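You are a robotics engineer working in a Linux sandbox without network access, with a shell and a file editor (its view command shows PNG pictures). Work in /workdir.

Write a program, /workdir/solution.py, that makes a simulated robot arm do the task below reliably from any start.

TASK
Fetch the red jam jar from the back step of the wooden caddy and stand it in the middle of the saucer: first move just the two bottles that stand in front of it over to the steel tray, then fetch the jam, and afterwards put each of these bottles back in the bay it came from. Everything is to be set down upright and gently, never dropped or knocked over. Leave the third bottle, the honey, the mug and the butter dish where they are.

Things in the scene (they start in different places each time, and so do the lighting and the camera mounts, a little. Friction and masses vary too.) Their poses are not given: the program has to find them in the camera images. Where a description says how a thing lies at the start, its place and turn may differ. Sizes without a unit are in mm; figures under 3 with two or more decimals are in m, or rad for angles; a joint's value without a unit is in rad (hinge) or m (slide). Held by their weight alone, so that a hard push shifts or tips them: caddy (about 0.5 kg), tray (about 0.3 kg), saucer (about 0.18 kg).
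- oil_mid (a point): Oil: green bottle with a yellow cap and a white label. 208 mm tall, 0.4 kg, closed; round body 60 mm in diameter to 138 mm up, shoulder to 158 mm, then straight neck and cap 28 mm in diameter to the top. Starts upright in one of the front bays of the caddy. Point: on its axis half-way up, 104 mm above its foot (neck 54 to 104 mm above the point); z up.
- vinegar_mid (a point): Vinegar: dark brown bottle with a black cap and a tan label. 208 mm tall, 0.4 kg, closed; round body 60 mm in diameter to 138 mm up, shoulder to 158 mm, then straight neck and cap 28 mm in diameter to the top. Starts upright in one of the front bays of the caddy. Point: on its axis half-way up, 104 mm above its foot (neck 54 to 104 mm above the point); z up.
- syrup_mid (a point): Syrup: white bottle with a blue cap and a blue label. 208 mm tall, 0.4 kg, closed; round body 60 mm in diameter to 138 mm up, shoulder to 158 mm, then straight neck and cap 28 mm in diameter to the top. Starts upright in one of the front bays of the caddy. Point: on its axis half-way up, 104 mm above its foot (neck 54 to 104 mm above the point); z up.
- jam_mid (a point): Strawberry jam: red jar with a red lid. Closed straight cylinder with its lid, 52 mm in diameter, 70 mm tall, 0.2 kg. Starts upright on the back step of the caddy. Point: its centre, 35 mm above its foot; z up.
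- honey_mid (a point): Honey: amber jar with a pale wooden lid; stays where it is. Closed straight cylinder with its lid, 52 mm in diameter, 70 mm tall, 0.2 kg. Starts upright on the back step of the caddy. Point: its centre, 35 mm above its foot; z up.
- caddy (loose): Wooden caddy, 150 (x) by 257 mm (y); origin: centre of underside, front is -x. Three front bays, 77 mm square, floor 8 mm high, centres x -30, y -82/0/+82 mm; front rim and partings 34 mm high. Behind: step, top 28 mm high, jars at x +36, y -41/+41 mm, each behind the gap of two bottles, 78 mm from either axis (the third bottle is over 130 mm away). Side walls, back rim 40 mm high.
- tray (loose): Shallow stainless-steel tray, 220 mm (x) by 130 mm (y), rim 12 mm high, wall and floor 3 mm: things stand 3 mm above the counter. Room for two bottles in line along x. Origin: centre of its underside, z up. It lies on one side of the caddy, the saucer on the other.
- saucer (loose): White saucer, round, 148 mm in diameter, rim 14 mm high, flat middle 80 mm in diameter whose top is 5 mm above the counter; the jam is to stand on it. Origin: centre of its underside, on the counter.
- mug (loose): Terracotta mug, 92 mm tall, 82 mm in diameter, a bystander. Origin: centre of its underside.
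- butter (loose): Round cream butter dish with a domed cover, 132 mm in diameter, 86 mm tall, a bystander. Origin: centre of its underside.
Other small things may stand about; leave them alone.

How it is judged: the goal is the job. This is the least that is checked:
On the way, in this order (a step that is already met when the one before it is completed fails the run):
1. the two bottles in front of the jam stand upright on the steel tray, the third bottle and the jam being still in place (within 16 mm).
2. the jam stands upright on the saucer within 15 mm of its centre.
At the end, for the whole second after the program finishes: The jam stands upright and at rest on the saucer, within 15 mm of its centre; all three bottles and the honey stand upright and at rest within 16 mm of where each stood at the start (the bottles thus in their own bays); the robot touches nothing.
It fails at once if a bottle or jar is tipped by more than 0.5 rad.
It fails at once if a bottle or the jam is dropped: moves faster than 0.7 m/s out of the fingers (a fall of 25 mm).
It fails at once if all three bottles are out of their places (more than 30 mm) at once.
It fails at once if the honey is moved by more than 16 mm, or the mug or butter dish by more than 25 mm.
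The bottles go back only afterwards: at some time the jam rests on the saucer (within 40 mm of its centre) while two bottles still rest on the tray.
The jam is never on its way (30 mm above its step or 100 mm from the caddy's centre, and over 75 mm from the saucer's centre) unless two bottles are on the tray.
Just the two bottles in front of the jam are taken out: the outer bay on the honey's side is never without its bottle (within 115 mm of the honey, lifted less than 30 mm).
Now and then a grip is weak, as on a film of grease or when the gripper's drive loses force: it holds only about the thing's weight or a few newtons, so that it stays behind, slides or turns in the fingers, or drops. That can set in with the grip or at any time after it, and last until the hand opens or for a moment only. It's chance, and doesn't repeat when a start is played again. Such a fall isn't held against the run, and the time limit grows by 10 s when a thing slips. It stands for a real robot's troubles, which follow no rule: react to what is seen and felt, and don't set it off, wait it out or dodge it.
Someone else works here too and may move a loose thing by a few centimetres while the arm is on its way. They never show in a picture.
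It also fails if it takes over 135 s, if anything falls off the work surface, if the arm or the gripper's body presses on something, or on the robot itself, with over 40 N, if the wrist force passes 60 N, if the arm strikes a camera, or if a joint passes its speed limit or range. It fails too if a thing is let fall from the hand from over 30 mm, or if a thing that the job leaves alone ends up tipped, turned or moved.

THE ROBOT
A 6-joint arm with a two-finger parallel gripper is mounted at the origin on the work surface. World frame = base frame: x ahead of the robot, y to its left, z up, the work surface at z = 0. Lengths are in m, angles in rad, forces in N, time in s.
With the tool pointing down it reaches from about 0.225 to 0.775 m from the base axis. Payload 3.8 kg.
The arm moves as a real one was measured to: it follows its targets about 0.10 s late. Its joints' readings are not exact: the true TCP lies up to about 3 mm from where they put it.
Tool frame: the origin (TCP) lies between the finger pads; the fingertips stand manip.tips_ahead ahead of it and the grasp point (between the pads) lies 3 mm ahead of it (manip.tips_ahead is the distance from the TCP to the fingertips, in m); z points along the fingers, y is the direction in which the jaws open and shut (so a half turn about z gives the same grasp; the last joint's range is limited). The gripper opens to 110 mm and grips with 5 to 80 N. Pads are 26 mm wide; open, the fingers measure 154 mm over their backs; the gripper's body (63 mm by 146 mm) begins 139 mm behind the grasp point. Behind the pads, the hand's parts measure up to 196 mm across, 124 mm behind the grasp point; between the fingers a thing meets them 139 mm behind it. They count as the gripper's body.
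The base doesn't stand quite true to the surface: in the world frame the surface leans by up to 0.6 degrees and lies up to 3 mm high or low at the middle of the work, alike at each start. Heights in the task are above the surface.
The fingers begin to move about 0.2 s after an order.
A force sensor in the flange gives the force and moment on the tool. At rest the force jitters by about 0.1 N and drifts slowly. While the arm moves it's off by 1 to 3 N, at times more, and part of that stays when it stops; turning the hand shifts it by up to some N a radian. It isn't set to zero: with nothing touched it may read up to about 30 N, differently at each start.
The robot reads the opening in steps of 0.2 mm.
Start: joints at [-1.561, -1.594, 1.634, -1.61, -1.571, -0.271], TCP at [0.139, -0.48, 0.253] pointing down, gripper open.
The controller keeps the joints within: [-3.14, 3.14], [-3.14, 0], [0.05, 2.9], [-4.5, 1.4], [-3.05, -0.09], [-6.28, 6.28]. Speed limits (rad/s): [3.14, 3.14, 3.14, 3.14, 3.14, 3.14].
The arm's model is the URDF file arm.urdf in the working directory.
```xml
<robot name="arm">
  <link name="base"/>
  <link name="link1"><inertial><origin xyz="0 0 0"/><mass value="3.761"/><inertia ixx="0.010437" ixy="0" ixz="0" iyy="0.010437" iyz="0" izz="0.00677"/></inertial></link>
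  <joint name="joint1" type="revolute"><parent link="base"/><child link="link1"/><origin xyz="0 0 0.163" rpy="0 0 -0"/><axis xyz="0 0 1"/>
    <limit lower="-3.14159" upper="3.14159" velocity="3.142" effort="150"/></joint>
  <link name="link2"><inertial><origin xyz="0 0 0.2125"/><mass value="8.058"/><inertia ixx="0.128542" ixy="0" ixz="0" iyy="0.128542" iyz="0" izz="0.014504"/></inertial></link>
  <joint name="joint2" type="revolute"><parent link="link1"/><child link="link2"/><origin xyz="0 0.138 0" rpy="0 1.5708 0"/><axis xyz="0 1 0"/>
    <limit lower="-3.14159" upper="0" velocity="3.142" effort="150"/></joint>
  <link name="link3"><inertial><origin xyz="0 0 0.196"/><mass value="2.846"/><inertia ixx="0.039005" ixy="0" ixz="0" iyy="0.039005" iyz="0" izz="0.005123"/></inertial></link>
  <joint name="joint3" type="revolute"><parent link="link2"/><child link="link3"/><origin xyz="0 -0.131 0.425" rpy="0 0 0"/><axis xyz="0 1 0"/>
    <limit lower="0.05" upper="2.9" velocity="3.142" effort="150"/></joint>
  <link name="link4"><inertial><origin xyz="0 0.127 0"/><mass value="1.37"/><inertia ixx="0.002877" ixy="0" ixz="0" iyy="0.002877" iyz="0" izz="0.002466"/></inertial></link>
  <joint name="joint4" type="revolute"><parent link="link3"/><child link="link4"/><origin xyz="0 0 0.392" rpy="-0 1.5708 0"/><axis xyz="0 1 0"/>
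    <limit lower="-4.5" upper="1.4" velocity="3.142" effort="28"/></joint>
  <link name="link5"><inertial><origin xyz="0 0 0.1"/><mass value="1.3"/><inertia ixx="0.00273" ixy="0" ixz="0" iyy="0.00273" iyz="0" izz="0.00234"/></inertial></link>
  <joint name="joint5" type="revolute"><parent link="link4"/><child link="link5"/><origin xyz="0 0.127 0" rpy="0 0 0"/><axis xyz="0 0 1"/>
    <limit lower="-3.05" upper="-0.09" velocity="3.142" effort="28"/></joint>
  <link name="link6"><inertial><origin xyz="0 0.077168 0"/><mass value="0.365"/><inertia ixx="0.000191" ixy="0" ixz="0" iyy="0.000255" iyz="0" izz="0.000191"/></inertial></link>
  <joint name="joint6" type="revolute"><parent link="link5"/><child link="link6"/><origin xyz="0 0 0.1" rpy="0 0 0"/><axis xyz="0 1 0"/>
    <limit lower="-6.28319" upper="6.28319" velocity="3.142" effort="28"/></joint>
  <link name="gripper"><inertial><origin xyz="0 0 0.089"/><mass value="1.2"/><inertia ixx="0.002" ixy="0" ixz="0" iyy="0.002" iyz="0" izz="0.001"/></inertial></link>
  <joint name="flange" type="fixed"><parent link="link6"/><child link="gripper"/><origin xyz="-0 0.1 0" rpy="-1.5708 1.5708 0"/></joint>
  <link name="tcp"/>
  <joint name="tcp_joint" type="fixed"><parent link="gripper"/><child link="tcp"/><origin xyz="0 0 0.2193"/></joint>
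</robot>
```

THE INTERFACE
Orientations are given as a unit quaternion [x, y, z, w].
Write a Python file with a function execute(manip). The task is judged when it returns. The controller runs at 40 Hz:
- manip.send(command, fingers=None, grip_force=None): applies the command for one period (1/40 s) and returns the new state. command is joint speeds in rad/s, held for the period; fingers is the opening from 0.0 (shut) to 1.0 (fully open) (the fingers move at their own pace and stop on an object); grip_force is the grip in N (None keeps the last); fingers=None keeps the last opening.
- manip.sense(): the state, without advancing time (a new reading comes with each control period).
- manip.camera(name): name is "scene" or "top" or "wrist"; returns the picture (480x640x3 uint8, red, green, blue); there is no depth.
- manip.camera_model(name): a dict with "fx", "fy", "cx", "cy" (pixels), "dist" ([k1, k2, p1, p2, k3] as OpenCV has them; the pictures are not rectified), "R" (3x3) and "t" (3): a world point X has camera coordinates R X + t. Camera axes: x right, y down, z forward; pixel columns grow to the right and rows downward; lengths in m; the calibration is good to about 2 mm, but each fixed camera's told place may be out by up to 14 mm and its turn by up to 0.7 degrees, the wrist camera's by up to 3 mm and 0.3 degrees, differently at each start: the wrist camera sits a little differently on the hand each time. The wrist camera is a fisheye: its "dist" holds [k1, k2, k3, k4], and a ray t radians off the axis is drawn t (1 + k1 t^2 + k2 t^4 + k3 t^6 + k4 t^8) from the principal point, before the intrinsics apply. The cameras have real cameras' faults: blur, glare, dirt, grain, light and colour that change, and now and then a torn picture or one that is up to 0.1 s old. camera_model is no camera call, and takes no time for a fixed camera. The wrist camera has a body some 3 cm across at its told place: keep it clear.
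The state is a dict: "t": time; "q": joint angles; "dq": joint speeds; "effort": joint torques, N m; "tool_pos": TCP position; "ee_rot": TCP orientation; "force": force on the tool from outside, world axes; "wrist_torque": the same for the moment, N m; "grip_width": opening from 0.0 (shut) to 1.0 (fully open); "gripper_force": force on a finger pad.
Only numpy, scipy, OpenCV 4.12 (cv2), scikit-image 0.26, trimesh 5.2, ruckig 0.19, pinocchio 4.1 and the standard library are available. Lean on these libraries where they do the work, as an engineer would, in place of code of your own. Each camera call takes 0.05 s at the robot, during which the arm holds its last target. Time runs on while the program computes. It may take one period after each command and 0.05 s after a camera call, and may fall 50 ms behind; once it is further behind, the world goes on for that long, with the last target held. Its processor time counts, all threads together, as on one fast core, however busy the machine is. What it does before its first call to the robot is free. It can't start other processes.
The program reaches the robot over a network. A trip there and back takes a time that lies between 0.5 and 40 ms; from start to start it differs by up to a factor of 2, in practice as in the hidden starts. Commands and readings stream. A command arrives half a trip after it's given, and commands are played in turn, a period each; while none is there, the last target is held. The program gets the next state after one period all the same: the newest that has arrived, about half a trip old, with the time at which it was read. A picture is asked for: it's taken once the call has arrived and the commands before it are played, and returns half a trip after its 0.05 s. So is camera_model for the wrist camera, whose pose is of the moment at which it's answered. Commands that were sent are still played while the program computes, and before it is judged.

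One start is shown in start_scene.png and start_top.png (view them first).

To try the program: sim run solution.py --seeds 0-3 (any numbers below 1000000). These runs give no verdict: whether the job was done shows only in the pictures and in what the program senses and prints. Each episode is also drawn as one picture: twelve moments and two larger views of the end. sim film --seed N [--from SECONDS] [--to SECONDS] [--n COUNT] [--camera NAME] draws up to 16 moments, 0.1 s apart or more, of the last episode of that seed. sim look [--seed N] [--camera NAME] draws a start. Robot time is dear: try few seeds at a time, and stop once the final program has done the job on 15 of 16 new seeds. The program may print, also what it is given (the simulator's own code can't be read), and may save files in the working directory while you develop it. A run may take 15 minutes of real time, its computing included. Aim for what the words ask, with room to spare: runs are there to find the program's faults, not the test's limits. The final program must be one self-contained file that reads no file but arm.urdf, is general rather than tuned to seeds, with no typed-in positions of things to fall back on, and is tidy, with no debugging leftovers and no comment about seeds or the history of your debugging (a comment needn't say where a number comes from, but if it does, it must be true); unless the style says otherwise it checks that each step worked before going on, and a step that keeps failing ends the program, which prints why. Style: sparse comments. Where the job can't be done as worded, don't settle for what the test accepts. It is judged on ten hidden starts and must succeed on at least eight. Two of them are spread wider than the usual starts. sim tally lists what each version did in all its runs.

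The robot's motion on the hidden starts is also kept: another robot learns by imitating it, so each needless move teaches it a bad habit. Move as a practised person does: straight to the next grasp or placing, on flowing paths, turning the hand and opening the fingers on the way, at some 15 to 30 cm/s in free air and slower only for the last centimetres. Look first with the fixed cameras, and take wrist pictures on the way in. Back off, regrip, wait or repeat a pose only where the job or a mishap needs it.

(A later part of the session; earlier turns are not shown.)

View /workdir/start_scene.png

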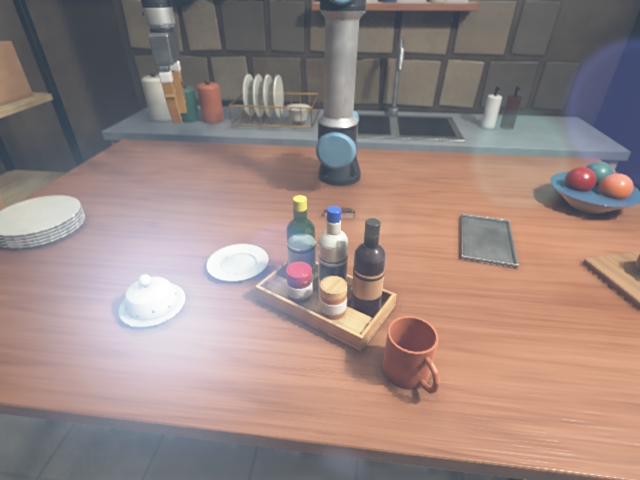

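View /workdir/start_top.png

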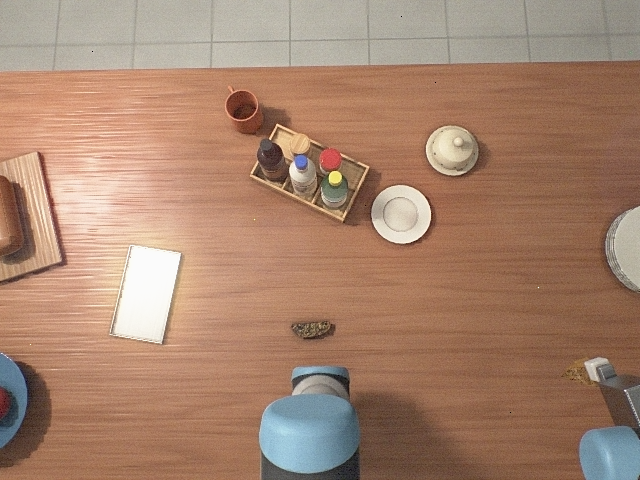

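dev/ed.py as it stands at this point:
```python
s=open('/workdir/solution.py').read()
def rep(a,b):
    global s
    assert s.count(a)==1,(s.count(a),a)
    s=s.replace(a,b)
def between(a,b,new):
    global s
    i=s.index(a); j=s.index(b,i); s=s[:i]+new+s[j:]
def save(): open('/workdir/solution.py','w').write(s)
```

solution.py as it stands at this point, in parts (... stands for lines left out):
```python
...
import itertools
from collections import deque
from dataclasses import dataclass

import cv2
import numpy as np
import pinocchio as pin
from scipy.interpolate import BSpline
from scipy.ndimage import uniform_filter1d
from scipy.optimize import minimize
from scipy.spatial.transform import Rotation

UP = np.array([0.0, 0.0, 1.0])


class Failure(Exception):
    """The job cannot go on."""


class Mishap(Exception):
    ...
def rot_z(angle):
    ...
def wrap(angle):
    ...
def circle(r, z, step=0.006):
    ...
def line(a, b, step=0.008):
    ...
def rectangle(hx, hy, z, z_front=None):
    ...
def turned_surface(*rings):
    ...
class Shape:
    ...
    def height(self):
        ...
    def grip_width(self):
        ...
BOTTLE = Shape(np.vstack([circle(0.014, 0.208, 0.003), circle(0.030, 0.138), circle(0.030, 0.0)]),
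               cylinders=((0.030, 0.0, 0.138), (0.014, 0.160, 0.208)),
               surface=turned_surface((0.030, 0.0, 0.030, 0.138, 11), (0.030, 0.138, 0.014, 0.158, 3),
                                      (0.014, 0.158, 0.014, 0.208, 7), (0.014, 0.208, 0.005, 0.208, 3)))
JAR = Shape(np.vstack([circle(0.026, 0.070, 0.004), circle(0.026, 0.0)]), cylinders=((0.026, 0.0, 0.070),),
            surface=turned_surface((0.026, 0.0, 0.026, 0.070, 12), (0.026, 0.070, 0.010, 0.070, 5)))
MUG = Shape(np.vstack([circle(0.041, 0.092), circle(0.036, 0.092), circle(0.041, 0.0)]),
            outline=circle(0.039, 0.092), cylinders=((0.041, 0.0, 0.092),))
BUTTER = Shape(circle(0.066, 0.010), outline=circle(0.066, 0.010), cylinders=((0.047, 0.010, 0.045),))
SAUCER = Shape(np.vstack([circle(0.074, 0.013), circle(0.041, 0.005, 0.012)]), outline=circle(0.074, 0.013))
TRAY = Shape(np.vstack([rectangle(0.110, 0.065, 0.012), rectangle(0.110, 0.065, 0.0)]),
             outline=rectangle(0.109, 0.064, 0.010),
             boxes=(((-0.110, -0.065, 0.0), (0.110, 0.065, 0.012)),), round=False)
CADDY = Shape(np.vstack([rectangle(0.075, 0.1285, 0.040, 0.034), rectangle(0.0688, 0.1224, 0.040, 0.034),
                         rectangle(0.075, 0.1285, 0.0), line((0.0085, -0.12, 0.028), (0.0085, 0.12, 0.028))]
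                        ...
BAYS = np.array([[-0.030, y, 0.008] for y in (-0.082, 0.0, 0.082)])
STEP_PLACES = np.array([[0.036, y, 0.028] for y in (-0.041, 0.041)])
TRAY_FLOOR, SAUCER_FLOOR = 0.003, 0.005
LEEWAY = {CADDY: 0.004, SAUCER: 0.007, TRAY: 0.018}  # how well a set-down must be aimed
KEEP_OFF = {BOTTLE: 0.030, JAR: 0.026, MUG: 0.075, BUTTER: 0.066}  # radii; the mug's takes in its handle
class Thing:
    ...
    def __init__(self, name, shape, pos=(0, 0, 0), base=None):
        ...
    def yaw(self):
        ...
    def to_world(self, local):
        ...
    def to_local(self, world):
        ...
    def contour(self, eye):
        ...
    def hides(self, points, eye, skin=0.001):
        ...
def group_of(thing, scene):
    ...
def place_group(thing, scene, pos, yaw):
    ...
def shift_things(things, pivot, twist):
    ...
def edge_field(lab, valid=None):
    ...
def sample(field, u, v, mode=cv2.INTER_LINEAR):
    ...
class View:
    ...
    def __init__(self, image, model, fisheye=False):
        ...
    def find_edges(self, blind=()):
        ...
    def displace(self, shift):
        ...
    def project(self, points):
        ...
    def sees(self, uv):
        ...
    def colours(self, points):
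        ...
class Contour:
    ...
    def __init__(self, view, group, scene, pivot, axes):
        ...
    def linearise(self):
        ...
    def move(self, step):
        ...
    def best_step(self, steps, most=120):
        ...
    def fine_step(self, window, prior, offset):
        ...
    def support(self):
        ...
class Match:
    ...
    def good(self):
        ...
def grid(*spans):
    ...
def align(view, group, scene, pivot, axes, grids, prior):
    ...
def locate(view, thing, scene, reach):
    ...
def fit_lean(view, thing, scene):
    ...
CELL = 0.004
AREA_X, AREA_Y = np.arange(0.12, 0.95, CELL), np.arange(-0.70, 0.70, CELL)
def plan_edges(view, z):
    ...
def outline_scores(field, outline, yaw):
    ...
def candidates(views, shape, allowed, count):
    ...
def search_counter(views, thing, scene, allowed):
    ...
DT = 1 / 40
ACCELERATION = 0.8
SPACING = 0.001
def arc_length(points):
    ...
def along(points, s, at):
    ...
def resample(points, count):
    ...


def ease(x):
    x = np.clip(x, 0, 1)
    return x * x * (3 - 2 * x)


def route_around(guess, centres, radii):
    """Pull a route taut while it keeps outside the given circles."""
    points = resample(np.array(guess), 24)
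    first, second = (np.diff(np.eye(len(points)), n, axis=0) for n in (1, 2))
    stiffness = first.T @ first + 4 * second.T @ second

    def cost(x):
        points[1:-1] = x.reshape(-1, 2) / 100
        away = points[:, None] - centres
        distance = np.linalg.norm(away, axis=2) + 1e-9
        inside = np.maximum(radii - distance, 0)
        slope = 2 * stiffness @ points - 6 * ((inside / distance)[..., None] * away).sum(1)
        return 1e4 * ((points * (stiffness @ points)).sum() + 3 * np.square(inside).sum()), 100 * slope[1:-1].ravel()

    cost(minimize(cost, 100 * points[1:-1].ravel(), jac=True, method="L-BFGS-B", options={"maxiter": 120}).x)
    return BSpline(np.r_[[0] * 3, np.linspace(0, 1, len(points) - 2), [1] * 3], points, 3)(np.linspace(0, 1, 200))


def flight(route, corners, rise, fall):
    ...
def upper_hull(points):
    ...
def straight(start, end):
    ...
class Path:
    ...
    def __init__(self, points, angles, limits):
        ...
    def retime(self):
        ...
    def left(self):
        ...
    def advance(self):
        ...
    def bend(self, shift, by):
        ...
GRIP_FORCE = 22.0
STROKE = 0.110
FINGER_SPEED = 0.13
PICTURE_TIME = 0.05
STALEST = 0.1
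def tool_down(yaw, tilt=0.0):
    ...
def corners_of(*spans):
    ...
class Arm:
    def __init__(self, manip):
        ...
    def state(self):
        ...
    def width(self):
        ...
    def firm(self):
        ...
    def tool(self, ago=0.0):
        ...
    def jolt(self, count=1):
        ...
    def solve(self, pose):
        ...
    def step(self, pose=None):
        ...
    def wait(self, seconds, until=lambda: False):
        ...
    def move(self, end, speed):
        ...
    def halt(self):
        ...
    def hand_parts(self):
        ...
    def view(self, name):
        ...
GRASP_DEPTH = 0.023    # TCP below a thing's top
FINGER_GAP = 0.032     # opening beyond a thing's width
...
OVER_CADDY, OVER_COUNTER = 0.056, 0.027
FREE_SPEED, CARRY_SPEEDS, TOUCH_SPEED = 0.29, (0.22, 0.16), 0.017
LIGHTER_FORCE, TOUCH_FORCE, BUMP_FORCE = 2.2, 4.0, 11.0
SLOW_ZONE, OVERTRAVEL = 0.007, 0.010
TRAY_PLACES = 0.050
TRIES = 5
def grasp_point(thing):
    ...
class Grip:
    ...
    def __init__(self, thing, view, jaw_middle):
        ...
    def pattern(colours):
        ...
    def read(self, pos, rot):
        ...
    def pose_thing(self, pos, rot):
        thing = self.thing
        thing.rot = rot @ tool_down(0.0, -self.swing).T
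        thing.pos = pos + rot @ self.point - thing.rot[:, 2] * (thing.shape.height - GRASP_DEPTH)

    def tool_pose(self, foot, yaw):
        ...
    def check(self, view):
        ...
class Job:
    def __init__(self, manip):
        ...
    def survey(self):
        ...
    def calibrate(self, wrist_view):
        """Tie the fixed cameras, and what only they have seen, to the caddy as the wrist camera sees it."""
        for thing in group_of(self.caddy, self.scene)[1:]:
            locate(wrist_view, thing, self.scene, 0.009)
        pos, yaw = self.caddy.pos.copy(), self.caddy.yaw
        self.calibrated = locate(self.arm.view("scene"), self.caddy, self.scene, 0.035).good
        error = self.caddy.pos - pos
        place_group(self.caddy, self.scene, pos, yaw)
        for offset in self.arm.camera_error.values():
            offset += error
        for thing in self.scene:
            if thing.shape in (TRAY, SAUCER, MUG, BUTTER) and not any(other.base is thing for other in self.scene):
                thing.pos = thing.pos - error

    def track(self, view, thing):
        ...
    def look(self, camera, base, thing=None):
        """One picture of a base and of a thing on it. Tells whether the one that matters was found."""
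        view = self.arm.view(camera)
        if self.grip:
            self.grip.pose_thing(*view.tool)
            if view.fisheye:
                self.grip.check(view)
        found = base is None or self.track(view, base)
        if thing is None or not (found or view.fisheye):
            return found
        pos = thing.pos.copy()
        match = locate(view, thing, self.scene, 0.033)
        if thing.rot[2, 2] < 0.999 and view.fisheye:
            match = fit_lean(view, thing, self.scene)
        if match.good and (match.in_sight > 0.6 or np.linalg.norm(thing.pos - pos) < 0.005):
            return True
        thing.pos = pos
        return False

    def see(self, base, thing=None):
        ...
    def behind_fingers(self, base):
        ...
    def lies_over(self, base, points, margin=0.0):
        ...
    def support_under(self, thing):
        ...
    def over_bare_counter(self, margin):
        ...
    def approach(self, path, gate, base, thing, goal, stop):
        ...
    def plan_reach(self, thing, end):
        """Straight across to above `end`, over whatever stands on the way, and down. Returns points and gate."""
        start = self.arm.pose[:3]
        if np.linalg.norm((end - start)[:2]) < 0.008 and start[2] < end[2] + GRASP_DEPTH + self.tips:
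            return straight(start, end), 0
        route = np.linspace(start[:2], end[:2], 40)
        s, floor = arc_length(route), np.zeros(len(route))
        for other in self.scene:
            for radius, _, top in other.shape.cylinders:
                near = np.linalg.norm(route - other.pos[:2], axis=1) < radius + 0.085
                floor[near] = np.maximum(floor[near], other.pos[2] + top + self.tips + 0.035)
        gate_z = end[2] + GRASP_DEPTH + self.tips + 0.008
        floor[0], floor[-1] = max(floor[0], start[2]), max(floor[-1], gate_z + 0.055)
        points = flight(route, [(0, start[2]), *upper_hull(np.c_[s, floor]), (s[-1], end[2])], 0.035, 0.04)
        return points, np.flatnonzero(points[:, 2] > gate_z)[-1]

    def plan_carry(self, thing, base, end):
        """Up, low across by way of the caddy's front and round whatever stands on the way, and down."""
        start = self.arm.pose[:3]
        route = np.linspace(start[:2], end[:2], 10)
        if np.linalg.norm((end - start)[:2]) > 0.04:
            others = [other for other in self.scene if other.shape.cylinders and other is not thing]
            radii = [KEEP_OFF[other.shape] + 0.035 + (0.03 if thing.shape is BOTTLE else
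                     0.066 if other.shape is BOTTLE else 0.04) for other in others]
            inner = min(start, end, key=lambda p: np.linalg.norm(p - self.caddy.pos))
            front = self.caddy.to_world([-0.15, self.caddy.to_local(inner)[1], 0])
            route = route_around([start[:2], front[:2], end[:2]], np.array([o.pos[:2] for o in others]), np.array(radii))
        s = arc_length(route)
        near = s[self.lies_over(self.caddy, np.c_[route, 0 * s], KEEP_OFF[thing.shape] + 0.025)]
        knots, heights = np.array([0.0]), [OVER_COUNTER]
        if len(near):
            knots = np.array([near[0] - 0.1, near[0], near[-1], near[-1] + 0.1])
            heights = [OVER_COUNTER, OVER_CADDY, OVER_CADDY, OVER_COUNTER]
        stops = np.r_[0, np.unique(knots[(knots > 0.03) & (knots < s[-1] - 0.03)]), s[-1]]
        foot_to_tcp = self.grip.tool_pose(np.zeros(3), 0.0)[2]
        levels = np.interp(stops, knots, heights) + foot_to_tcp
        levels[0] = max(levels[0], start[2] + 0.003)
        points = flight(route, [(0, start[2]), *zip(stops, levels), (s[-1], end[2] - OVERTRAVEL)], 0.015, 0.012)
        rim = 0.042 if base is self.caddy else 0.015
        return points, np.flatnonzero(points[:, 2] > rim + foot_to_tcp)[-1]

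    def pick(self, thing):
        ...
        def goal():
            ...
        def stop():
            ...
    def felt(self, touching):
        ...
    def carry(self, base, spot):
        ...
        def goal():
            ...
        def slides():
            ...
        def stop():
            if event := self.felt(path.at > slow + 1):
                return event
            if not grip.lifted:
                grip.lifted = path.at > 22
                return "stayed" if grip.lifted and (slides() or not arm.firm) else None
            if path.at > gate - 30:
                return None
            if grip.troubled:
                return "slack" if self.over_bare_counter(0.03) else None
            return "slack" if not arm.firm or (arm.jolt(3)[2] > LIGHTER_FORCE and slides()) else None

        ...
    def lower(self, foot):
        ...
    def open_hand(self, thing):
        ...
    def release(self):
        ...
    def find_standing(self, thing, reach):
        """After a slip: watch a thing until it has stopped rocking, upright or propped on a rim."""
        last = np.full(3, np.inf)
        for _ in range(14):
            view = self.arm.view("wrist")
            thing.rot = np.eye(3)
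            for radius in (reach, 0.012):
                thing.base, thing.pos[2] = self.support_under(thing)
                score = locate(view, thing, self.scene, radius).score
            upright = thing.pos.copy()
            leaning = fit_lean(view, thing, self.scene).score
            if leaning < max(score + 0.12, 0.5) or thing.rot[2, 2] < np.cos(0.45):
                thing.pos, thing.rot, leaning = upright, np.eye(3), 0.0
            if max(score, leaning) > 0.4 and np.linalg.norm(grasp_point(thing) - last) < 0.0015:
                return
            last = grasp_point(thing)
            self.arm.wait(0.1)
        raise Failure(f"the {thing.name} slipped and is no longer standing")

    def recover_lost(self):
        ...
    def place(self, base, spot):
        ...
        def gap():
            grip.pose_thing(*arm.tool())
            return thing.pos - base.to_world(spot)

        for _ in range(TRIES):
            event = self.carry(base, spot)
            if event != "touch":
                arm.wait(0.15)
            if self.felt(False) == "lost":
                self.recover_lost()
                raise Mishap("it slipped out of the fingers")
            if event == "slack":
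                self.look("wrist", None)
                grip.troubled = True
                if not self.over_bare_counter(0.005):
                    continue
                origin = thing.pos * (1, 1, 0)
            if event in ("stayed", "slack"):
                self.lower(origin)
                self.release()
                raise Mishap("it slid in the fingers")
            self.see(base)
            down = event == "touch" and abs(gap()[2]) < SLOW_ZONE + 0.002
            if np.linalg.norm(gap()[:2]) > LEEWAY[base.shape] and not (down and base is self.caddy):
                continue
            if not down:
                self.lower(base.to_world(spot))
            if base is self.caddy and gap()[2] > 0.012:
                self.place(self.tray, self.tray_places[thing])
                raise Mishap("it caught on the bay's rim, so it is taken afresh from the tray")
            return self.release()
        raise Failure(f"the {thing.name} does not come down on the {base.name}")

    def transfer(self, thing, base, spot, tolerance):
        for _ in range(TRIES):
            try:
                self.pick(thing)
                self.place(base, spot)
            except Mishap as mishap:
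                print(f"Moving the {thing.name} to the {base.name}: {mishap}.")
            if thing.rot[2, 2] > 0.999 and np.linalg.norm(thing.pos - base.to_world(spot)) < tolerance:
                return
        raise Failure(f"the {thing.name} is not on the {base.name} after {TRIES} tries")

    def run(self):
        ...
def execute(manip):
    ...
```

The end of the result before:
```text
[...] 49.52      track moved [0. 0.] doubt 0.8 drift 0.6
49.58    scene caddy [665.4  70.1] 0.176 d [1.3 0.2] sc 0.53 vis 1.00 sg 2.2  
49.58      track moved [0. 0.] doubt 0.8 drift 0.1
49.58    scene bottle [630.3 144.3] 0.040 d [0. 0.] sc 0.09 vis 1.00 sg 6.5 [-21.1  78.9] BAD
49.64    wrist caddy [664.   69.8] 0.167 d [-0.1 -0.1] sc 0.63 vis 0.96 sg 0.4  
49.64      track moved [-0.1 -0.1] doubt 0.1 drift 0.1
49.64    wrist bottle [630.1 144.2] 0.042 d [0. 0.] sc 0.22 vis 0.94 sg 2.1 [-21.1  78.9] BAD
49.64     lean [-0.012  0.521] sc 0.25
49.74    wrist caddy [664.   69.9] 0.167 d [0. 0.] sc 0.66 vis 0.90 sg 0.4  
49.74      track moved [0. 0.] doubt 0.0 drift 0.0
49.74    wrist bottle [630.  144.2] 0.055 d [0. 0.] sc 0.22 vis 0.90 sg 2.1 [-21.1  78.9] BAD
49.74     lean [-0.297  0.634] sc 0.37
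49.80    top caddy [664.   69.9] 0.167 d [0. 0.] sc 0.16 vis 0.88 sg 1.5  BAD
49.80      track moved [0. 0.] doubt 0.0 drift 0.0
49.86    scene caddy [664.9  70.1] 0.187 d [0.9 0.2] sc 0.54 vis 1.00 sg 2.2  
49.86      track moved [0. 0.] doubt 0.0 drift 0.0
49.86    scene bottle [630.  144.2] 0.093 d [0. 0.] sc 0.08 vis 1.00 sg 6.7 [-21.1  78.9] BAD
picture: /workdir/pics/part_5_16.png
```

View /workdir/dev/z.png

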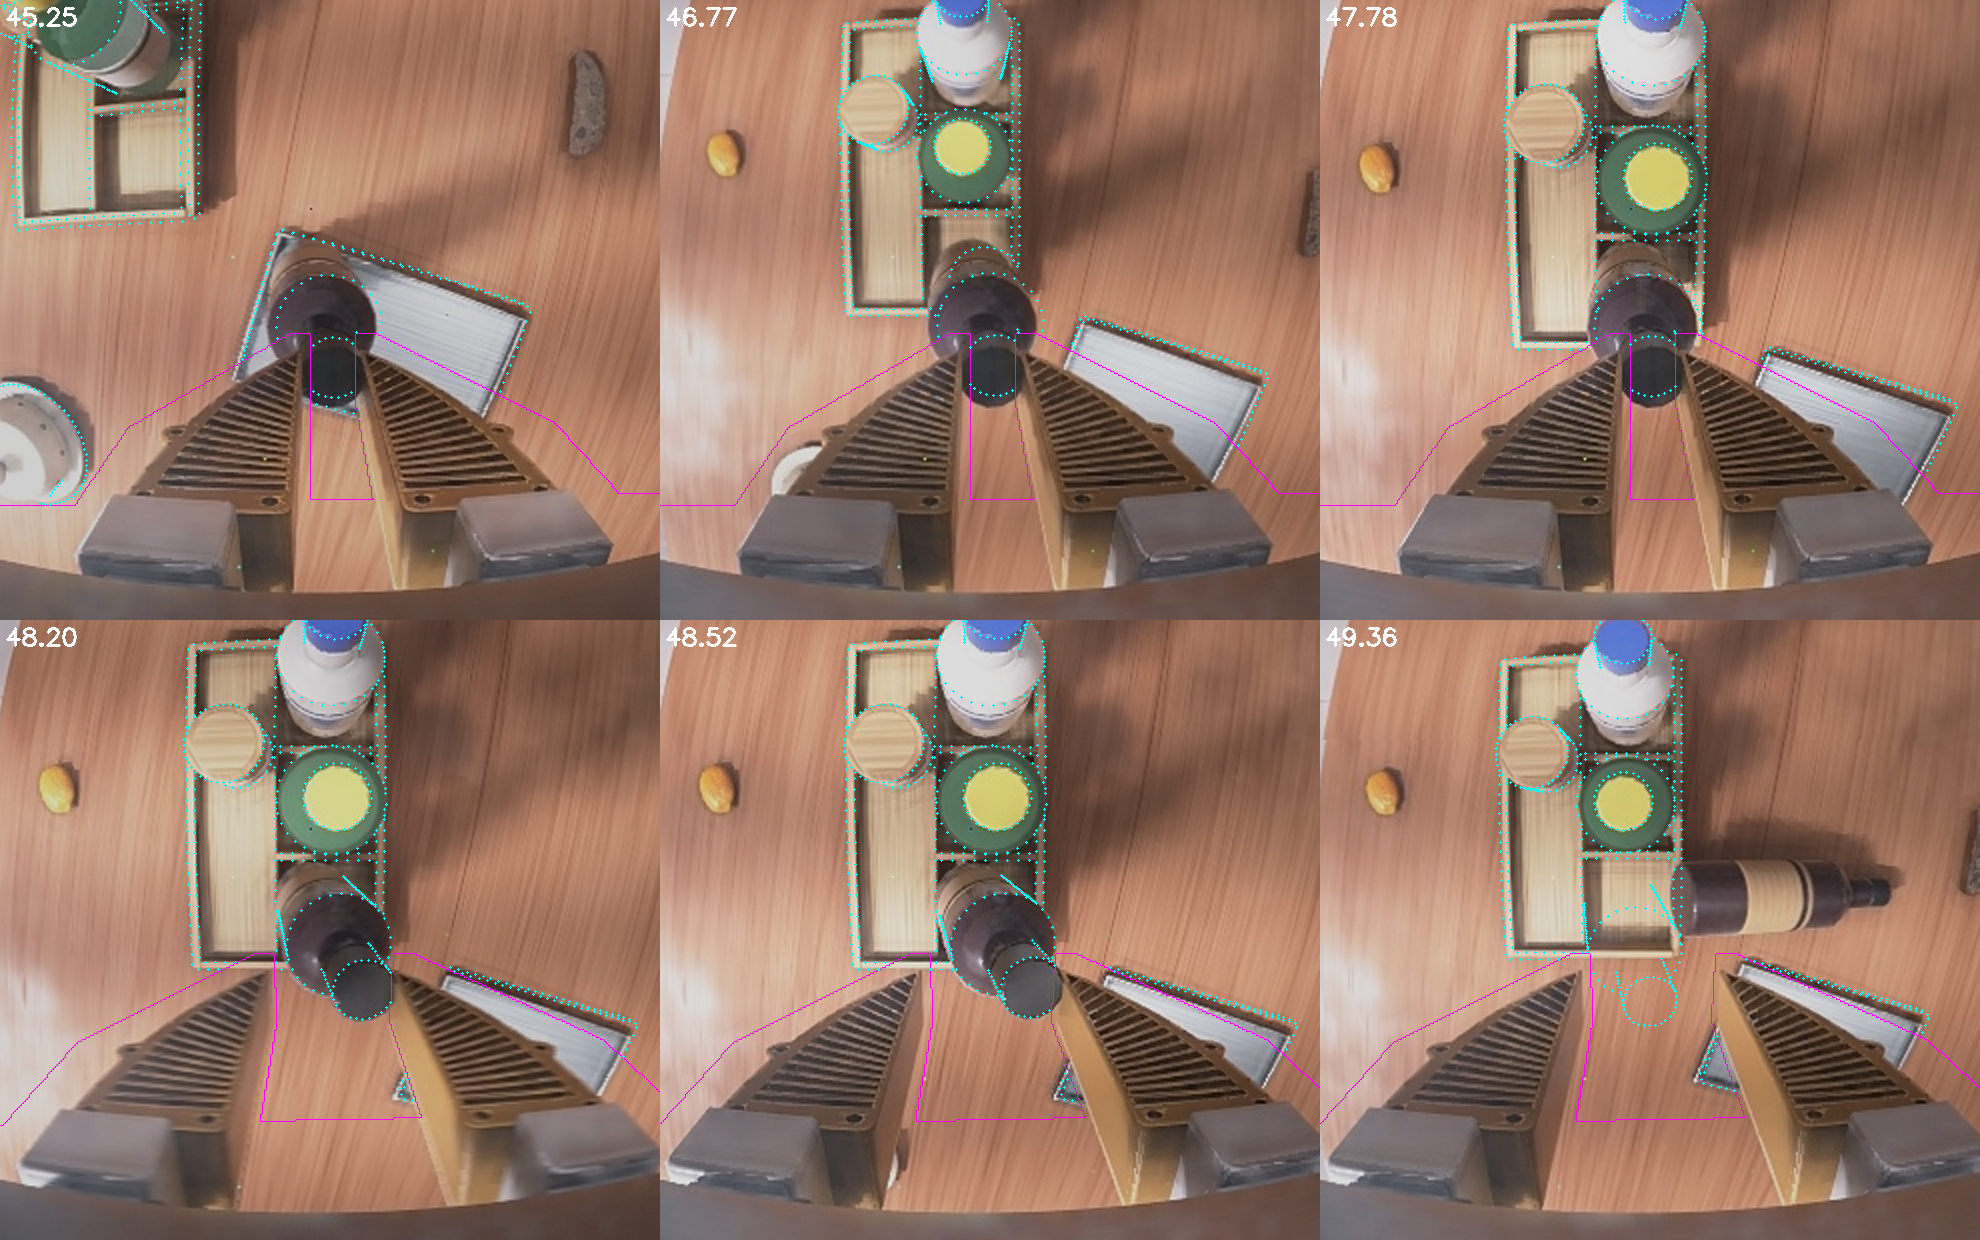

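```bash
cd /workdir/dev; python - <<'E'
from ed import *
rep('''            if path.at > gate - 30:
                return None
''','''            if base is self.caddy and grip.slid > 0.008 and path.at < gate:
                return "slack"
            if path.at > gate - (0 if base is self.caddy else 30):
                return None
''')
rep('''                if not self.over_bare_counter(0.005):
                    continue
                origin = thing.pos * (1, 1, 0)
''','''                if self.over_bare_counter(0.005):
                    origin = thing.pos * (1, 1, 0)
                elif base is self.caddy:
                    self.regrip_on_tray()
                else:
                    continue
''')
rep('''                self.place(self.tray, self.tray_places[thing])
                raise Mishap("it caught on the bay's rim, so it is taken afresh from the tray")
''','''                self.regrip_on_tray()
''')
rep('''    def transfer(self''','''    def regrip_on_tray(self):
        """A bottle that may hang askew is not let go in a bay."""
        self.place(self.tray, self.tray_places[self.grip.thing])
        raise Mishap("it did not hang true, so it is taken afresh from the tray")

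    def transfer(self''')
rep("< 0.008 and start[2] < end[2]","< 0.02 and start[2] < end[2]")
rep('''        pos = thing.pos.copy()
        match = locate(view, thing, self.scene, 0.033)''','''        pos, rot = thing.pos.copy(), thing.rot.copy()
        match = locate(view, thing, self.scene, 0.033)''')
rep("        thing.pos = pos\n        return False","        thing.pos, thing.rot = pos, rot\n        return False")
rep('''            if thing.shape in (TRAY, SAUCER, MUG, BUTTER) and not any(other.base is thing for other in self.scene):''','''            if thing.shape in (TRAY, SAUCER, MUG, BUTTER) and np.isinf(thing.doubt):''')
rep("if max(score, leaning) > 0.4 and","if max(score, leaning) > 0.45 and")
save()
E
cd ..; for s in 2 3 4 5 6 7 8 9 10 11 15; do echo -n "$s: "; for n in bottle jam caddy tray saucer; do echo -n "$n "; grep -E "wrist $n " data/r$s.txt | grep -vE "vis 0\.[0-4]" | sed -E 's/.*sc ([0-9.]+).*/\1/' | sort | head -2 | tr '\n' ' '; done; echo; done
cat > dev/t5.py <<'E'
import sys,os; sys.path.insert(0,'/workdir'); os.chdir('/workdir')
from solution import *
import solution as S, time
rng=np.random.default_rng(0)
class Fake:
    tips_ahead=.022
    def __init__(s):
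        s.m=pin.buildModelFromUrdf('arm.urdf'); s.d=s.m.createData(); s.q=np.array([-1.561,-1.594,1.634,-1.61,-1.571,-0.271]); s.t=0; s.vmax=0; s.lim=0
    def sense(s):
        pin.framesForwardKinematics(s.m,s.d,s.q); M=s.d.oMf[s.m.getFrameId('tcp')]
        return dict(t=s.t,q=s.q.copy(),tool_pos=M.translation.copy(),ee_rot=Rotation.from_matrix(M.rotation).as_quat(),force=np.zeros(3),grip_width=.5,gripper_force=22)
    def send(s,v,**k): s.q=s.q+v*DT; s.t+=DT; s.vmax=max(s.vmax,abs(v).max()); return s.sense()
    def camera_model(s,n): return dict(R=np.eye(3),t=np.zeros(3))
worst={}
def note(k,v,i):
    worst.setdefault(k,[]).append((round(v*1000,1),i))
def run(i):
    j=Job.__new__(Job); f=Fake(); j.arm=Arm(f); j.tips=.022; j.grip=None
    j.caddy,j.tray,j.saucer=Thing('caddy',CADDY),Thing('tray',TRAY),Thing('saucer',SAUCER)
    j.bottles=[Thing('bottle',BOTTLE,b,j.caddy) for b in BAYS]; jars=[Thing('jar',JAR,p,j.caddy) for p in STEP_PLACES]
    j.scene=j.bottles+jars+[j.caddy]
    place_group(j.caddy,j.scene,np.array([rng.uniform(.43,.72),rng.uniform(-.17,.17),0]),rng.uniform(-.8,.8))
    sg=rng.choice([-1,1]); m=rng.choice([-1,1]); mug,but=Thing('mug',MUG),Thing('butter',BUTTER); done=[j.caddy]
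    for t,xr,s_,r in((j.tray,(.26,.62),sg,.1),(j.saucer,(.26,.63),-sg,.074),(mug,(.58,.82),m,.075),(but,(.58,.82),-m,.066)):
        for _ in range(999):
            t.pos=np.array([rng.uniform(*xr),s_*rng.uniform(.14,.48),0]); t.rot=rot_z(rng.uniform(-.4,.4))
            pts=t.to_world(t.shape.outline[:,:3] if t is not mug else circle(.075,0)[:,:3])
            if np.hypot(*t.pos[:2])<(.72 if r>.09 or t is j.saucer else 1) and not any(j.lies_over(b,pts,.015).any() if b.shape in(CADDY,TRAY,SAUCER) else np.linalg.norm(b.pos-t.pos)<.16 for b in done): break
        else: return
        done.append(t); j.scene.append(t)
    side=rng.integers(2); jam=jars[side]
    bl=sorted((side,side+1),key=lambda i:np.linalg.norm(j.bottles[i].pos-j.tray.pos)); far=-np.copysign(TRAY_PLACES,j.tray.to_local(j.caddy.pos)[0])
    yaw=j.caddy.yaw+(0 if side else np.pi)
    def go(points,a0,hold,tag):
        p=Path(points,np.c_[np.linspace(a0,yaw,len(points)),np.zeros(len(points))],.29); P=[]
        while p.left>0: j.arm.step(p.advance()); P.append(j.arm.pose[:4].copy())
        return np.array(P)
    def hand(P,w,skip,tag):
        loc=[[x,s*y,z] for x in(-.013,.013) for s in(-1,1) for z,ys in[(zz,(w/2,w/2+.005+(0.022-zz)*.33)) for zz in np.linspace(.022,-.09,6)]+[(-.121,(w/2,w/2+.043))] for y in ys]+[[x,y,-.136] for x in(-.032,0,.032) for y in(-.073,0,.073)]+[[-.078+a,.009+b,-.184] for a in(-.015,.015) for b in(-.015,.015)]
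        pts=np.vstack([p[:3]+np.array(loc)@tool_down(p[3]).T for p in P]); d=9
        for o in j.scene:
            if o in skip: continue
            for r,z0,z1 in o.shape.cylinders:
                l=o.to_local(pts); d=min(d,np.maximum(np.hypot(l[:,0],l[:,1])-r,l[:,2]-z1).min())
        note(tag,d,i)
    def tr(t,b,spot):
        pts,g=j.plan_reach(t,grasp_point(t)); P=go(pts,j.arm.pose[3],None,''); hand(P,t.shape.grip_width+.032,[],'reach hand')
        G=Grip.__new__(Grip); G.thing=t; G.point=np.zeros(3); G.swing=0; j.grip=G; t.base=None
        t0=time.time(); pts,g=j.plan_carry(t,b,G.tool_pose(b.to_world(spot),yaw)[:3]); note('-plan time',-(time.time()-t0),i)
        P=go(pts,yaw,t,''); hand(P,t.shape.grip_width,[t],'carry hand')
        F=pts-UP*(t.shape.height-GRASP_DEPTH); r=KEEP_OFF[t.shape]
        note('load '+t.name,min(np.linalg.norm(F[:,:2]-o.pos[:2],axis=1).min()-r-KEEP_OFF[o.shape] for o in j.scene if o is not t and o.shape in KEEP_OFF),i)
        ring=(F[:,None]+circle(r,0)[:,:3]).reshape(-1,3); l=j.caddy.to_local(ring); x,y=l[:,0],abs(l[:,1]); ins=(abs(x)<.075)&(y<.1285)
        h=np.where((y>.1224)|(x>.069),.04,np.where((x<-.069)|((abs(y-.041)<.003)&(x<.0085)),.034,-1)); note('caddy rim',(l[:,2]-h)[ins].min(),i)
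        l=j.tray.to_local(ring); rim=(abs(l[:,0])<.11)&(abs(l[:,1])<.065)&((abs(l[:,0])>.105)|(abs(l[:,1])>.06))
        if rim.any(): note('tray rim',l[rim,2].min()-.012,i)
        note('-detour',-(arc_length(pts[:,:2])[-1]-np.linalg.norm((pts[0]-pts[-1])[:2])),i); note('minr',np.hypot(*pts[:,:2].T).min(),i)
        t.pos=b.to_world(spot); t.base=b; j.arm.step(np.r_[grasp_point(t),yaw,0])
    try:
        for k,x in zip(bl,(far,-far)): tr(j.bottles[k],j.tray,[x,0,.003])
        tr(jam,j.saucer,[0,0,.005])
        for k in bl[::-1]: tr(j.bottles[k],j.caddy,BAYS[k])
    except Failure as e: print(i,e,j.caddy.pos,np.hypot(*jam.pos[:2]))
    note('-vmax',-f.vmax,i)
for i in range(150): run(i)
for k,v in worst.items(): print(k,sorted(v)[:6])
E
OMP_NUM_THREADS=1 python dev/t5.py
```

```text
2: bottle 0.44 0.46 jam 0.69 0.72 caddy 0.66 0.69 tray 0.53 0.66 saucer 0.70 0.82 
3: bottle 0.60 0.62 jam 0.79 0.83 caddy 0.68 0.72 tray 0.75 0.79 saucer 0.81 0.86 
4: bottle 0.48 0.56 jam 0.65 0.71 caddy 0.53 0.53 tray 0.63 0.69 saucer 0.71 0.72 
5: bottle 0.47 0.52 jam 0.67 0.75 caddy 0.65 0.66 tray 0.55 0.63 saucer 0.75 0.79 
6: bottle 0.42 0.45 jam 0.61 0.68 caddy 0.56 0.56 tray 0.60 0.63 saucer 0.74 0.76 
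7: bottle 0.39 0.50 jam 0.73 0.78 caddy 0.62 0.64 tray 0.63 0.64 saucer 0.83 0.86 
8: bottle 0.64 0.66 jam 0.72 0.76 caddy 0.73 0.73 tray 0.73 0.73 saucer 0.69 0.71 
9: bottle 0.47 0.51 jam 0.64 0.73 caddy 0.61 0.65 tray 0.67 0.67 saucer 0.75 0.82 
10: bottle 0.48 0.52 jam 0.69 0.77 caddy 0.67 0.67 tray 0.63 0.69 saucer 0.81 0.87 
11: bottle 0.53 0.55 jam 0.60 0.67 caddy 0.65 0.66 tray 0.69 0.77 saucer 0.71 0.83 
15: bottle 0.41 0.44 jam 0.62 0.65 caddy 0.45 0.64 tray 0.60 0.63 saucer 0.83 0.85 
reach hand [(np.float64(6.4), 47), (np.float64(6.5), 0), (np.float64(6.5), 3), (np.float64(6.5), 4), (np.float64(6.5), 7), (np.float64(6.5), 10)]
-plan time [(-13.2, 10), (-12.4, 7), (-12.2, 7), (-11.6, 7), (-11.5, 6), (-11.4, 0)]
carry hand [(np.float64(3.4), 145), (np.float64(3.5), 84), (np.float64(4.7), 130), (np.float64(5.6), 97), (np.float64(5.8), 10), (np.float64(5.9), 19)]
load bottle [(np.float64(-30.2), 62), (np.float64(-28.3), 10), (np.float64(-27.4), 30), (np.float64(-26.4), 19), (np.float64(-26.1), 97), (np.float64(-25.1), 130)]
caddy rim [(np.float64(8.8), 11), (np.float64(8.9), 11), (np.float64(9.6), 142), (np.float64(9.7), 31), (np.float64(10.3), 69), (np.float64(10.8), 22)]
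tray rim [(np.float64(12.4), 3), (np.float64(12.4), 5), (np.float64(12.4), 5), (np.float64(12.4), 6), (np.float64(12.4), 10), (np.float64(12.4), 13)]
-detour [(np.float64(-316.8), 4), (np.float64(-287.5), 68), (np.float64(-278.0), 24), (np.float64(-267.6), 22), (np.float64(-256.2), 131), (np.float64(-253.6), 75)]
minr [(np.float64(269.8), 46), (np.float64(270.7), 85), (np.float64(274.0), 27), (np.float64(277.5), 81), (np.float64(280.8), 113), (np.float64(280.8), 113)]
load jar [(np.float64(30.0), 0), (np.float64(30.0), 1), (np.float64(30.0), 2), (np.float64(30.0), 3), (np.float64(30.0), 4), (np.float64(30.0), 5)]
-vmax [(np.float64(-1734.9), 27), (np.float64(-1649.5), 81), (np.float64(-1647.6), 46), (np.float64(-1631.7), 131), (np.float64(-1607.8), 104), (np.float64(-1594.7), 85)]
```

```bash
cd /workdir; python - <<'E'
r=open('dev/t5.py').read()
r=r.replace("        ring=(F","        PIC.append((min(worst['load '+t.name][-1][0],worst['carry hand'][-1][0]+3),i,F.copy(),r,[(o.pos.copy(),o.rot.copy(),o.shape) for o in j.scene if o is not t]))\n        ring=(F").replace("worst={}","worst={};PIC=[]").replace("round(v*1000,1)","round(float(v)*1000,1)")
r+='''
PIC.sort(key=lambda p:p[0]); ims=[]; seen=set()
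for d,i,F,r,sc in PIC:
    if i in seen or len(ims)==12: continue
    seen.add(i); im=np.full((330,480,3),255,np.uint8); px=lambda p:np.c_[240-p[:,1]*420,400-p[:,0]*420].astype(np.int32)
    for p,R,sh in sc:
        pts=circle(KEEP_OFF[sh],0)[:,:3] if sh in KEEP_OFF else sh.outline[:,:3]
        for q in px(p+pts@R.T): cv2.circle(im,tuple(map(int,q)),1,(0,0,0),-1)
    cv2.polylines(im,[px(F)],False,(0,0,255),2); cv2.circle(im,tuple(map(int,px(F)[-1])),int(r*420),(255,0,0)); cv2.putText(im,'%d: %.0f'%(i,d),(5,20),0,.6,(0,0,0)); im[-1]=0; im[:,-1]=0; ims.append(im)
cv2.imwrite('dev/z.png',np.vstack([np.hstack(ims[k:k+4]) for k in(0,4,8)]))
'''
open('dev/t5.py','w').write(r)
E
OMP_NUM_THREADS=1 python dev/t5.py >/dev/null
```

View /workdir/dev/z.png

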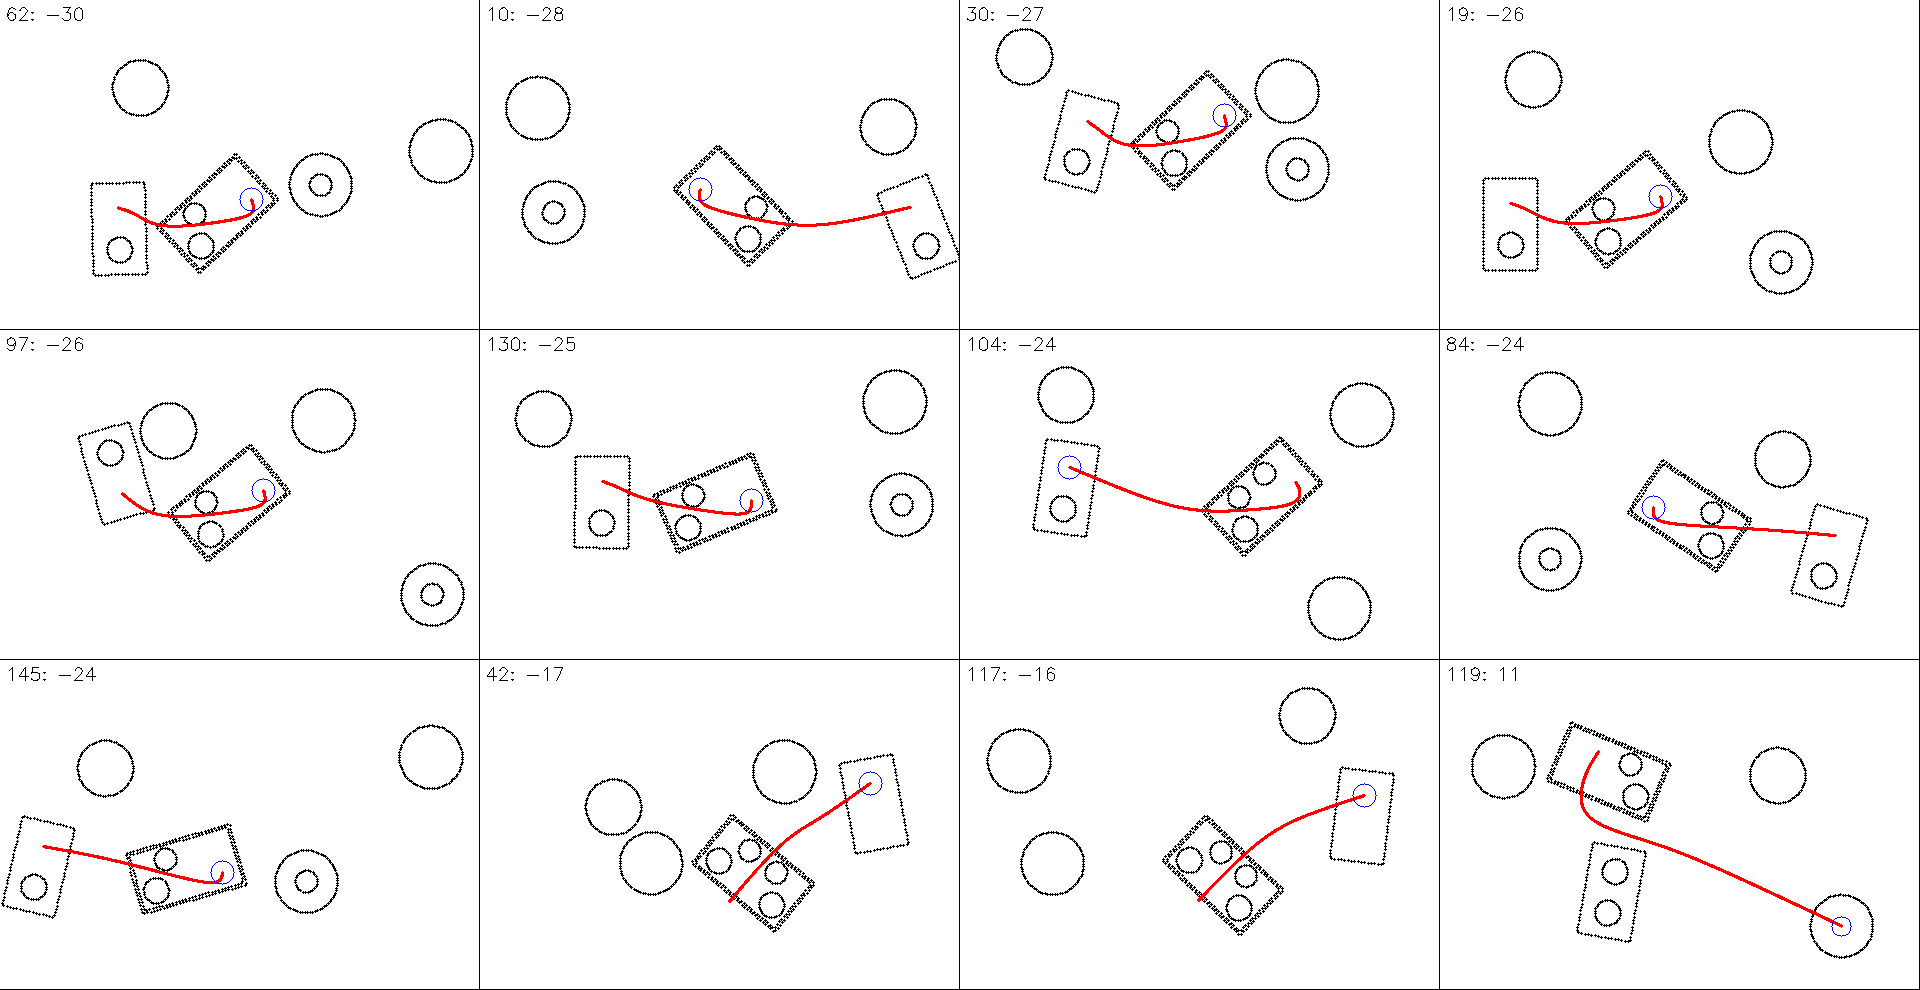

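```bash
cd /workdir/dev; python - <<'E'
from ed import *
rep('''def route_around(guess, centres, radii):
    """Pull a route taut while it keeps outside the given circles."""
    points = resample(np.array(guess), 24)
''','''def rough_route(start, end, centres, radii):
    """The cheapest way over a grid, keeping out of the circles and within the arm's reach."""
    cell, corner = 0.012, np.minimum(start, end) - 0.25
    rows, columns = ((np.abs(end - start) + 0.5) / cell).astype(int)
    places = corner + cell * np.moveaxis(np.mgrid[:rows, :columns], 0, -1)
    inside = np.maximum(radii - np.linalg.norm(places[:, :, None] - centres, axis=-1), 0)
    beyond = np.maximum(np.abs(np.linalg.norm(places, axis=-1) - 0.5) - 0.22, 0)
    cost = 1 + ((inside / 0.02) ** 4).sum(-1) + (beyond / 0.02) ** 2
    ends = [tuple(((p - corner) / cell).round().astype(int)) for p in (start, end)]
    return np.vstack([start, corner + cell * np.array(route_through_array(cost, *ends)[0][1:-1]), end])


def route_around(start, end, centres, radii):
    """A smooth, taut route that keeps as far as it can outside the given circles."""
    points = resample(rough_route(start, end, centres, radii), 24)
''')
rep("from scipy.spatial.transform import Rotation\n","from scipy.spatial.transform import Rotation\nfrom skimage.graph import route_through_array\n")
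between("            radii = [KEEP_OFF","        s = arc_length(route)\n        near",'''            centres = np.array([other.pos[:2] for other in others])
            # The jam is held so low that the fingers, and beside a bottle the hand, need more room than it does.
            touching = np.array([KEEP_OFF[other.shape] + (KEEP_OFF[BOTTLE] if thing.shape is BOTTLE else
                                 0.066 if other.shape is BOTTLE else 0.04) for other in others])
            route = route_around(start[:2], end[:2], centres, touching + 0.035)
            gaps = np.linalg.norm(route[:, None] - centres, axis=2) - touching
            if np.any(gaps.min(0) < np.minimum(gaps[[0, -1]].min(0) - 0.005, 0)):
                raise Failure(f"there is no clear way to the {base.name}")
''')
rep('"""Up, low across by way of the caddy\'s front and round whatever stands on the way, and down."""','"""Up, low across and round whatever stands on the way, and down. Returns points and gate."""')
save()
E
cd ..; OMP_NUM_THREADS=1 python dev/t5.py
```

View /workdir/dev/z.png

```text
reach hand [(6.4, 47), (6.5, 0), (6.5, 3), (6.5, 4), (6.5, 7), (6.5, 10)]
-plan time [(-13.3, 142), (-12.8, 60), (-12.8, 144), (-12.7, 34), (-12.7, 37), (-12.2, 143)]
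carry hand [(23.0, 119), (23.7, 78), (24.5, 122), (25.1, 131), (25.5, 24), (25.5, 75)]
load bottle [(10.6, 117), (11.1, 42), (17.0, 97), (19.4, 97), (20.7, 102), (20.8, 102)]
caddy rim [(8.3, 1), (8.3, 8), (8.3, 11), (8.3, 27), (8.3, 88), (8.3, 132)]
tray rim [(12.4, 3), (12.4, 5), (12.4, 5), (12.4, 6), (12.4, 10), (12.4, 13)]
-detour [(-446.5, 119), (-285.2, 42), (-269.9, 117), (-254.0, 97), (-254.0, 97), (-231.0, 7)]
minr [(235.7, 119), (277.5, 81), (280.8, 113), (280.8, 113), (282.4, 117), (284.7, 62)]
load jar [(30.0, 0), (30.0, 1), (30.0, 2), (30.0, 3), (30.0, 4), (30.0, 5)]
-vmax [(-1734.9, 27), (-1649.5, 81), (-1647.6, 46), (-1631.7, 131), (-1607.8, 104), (-1594.7, 85)]
```

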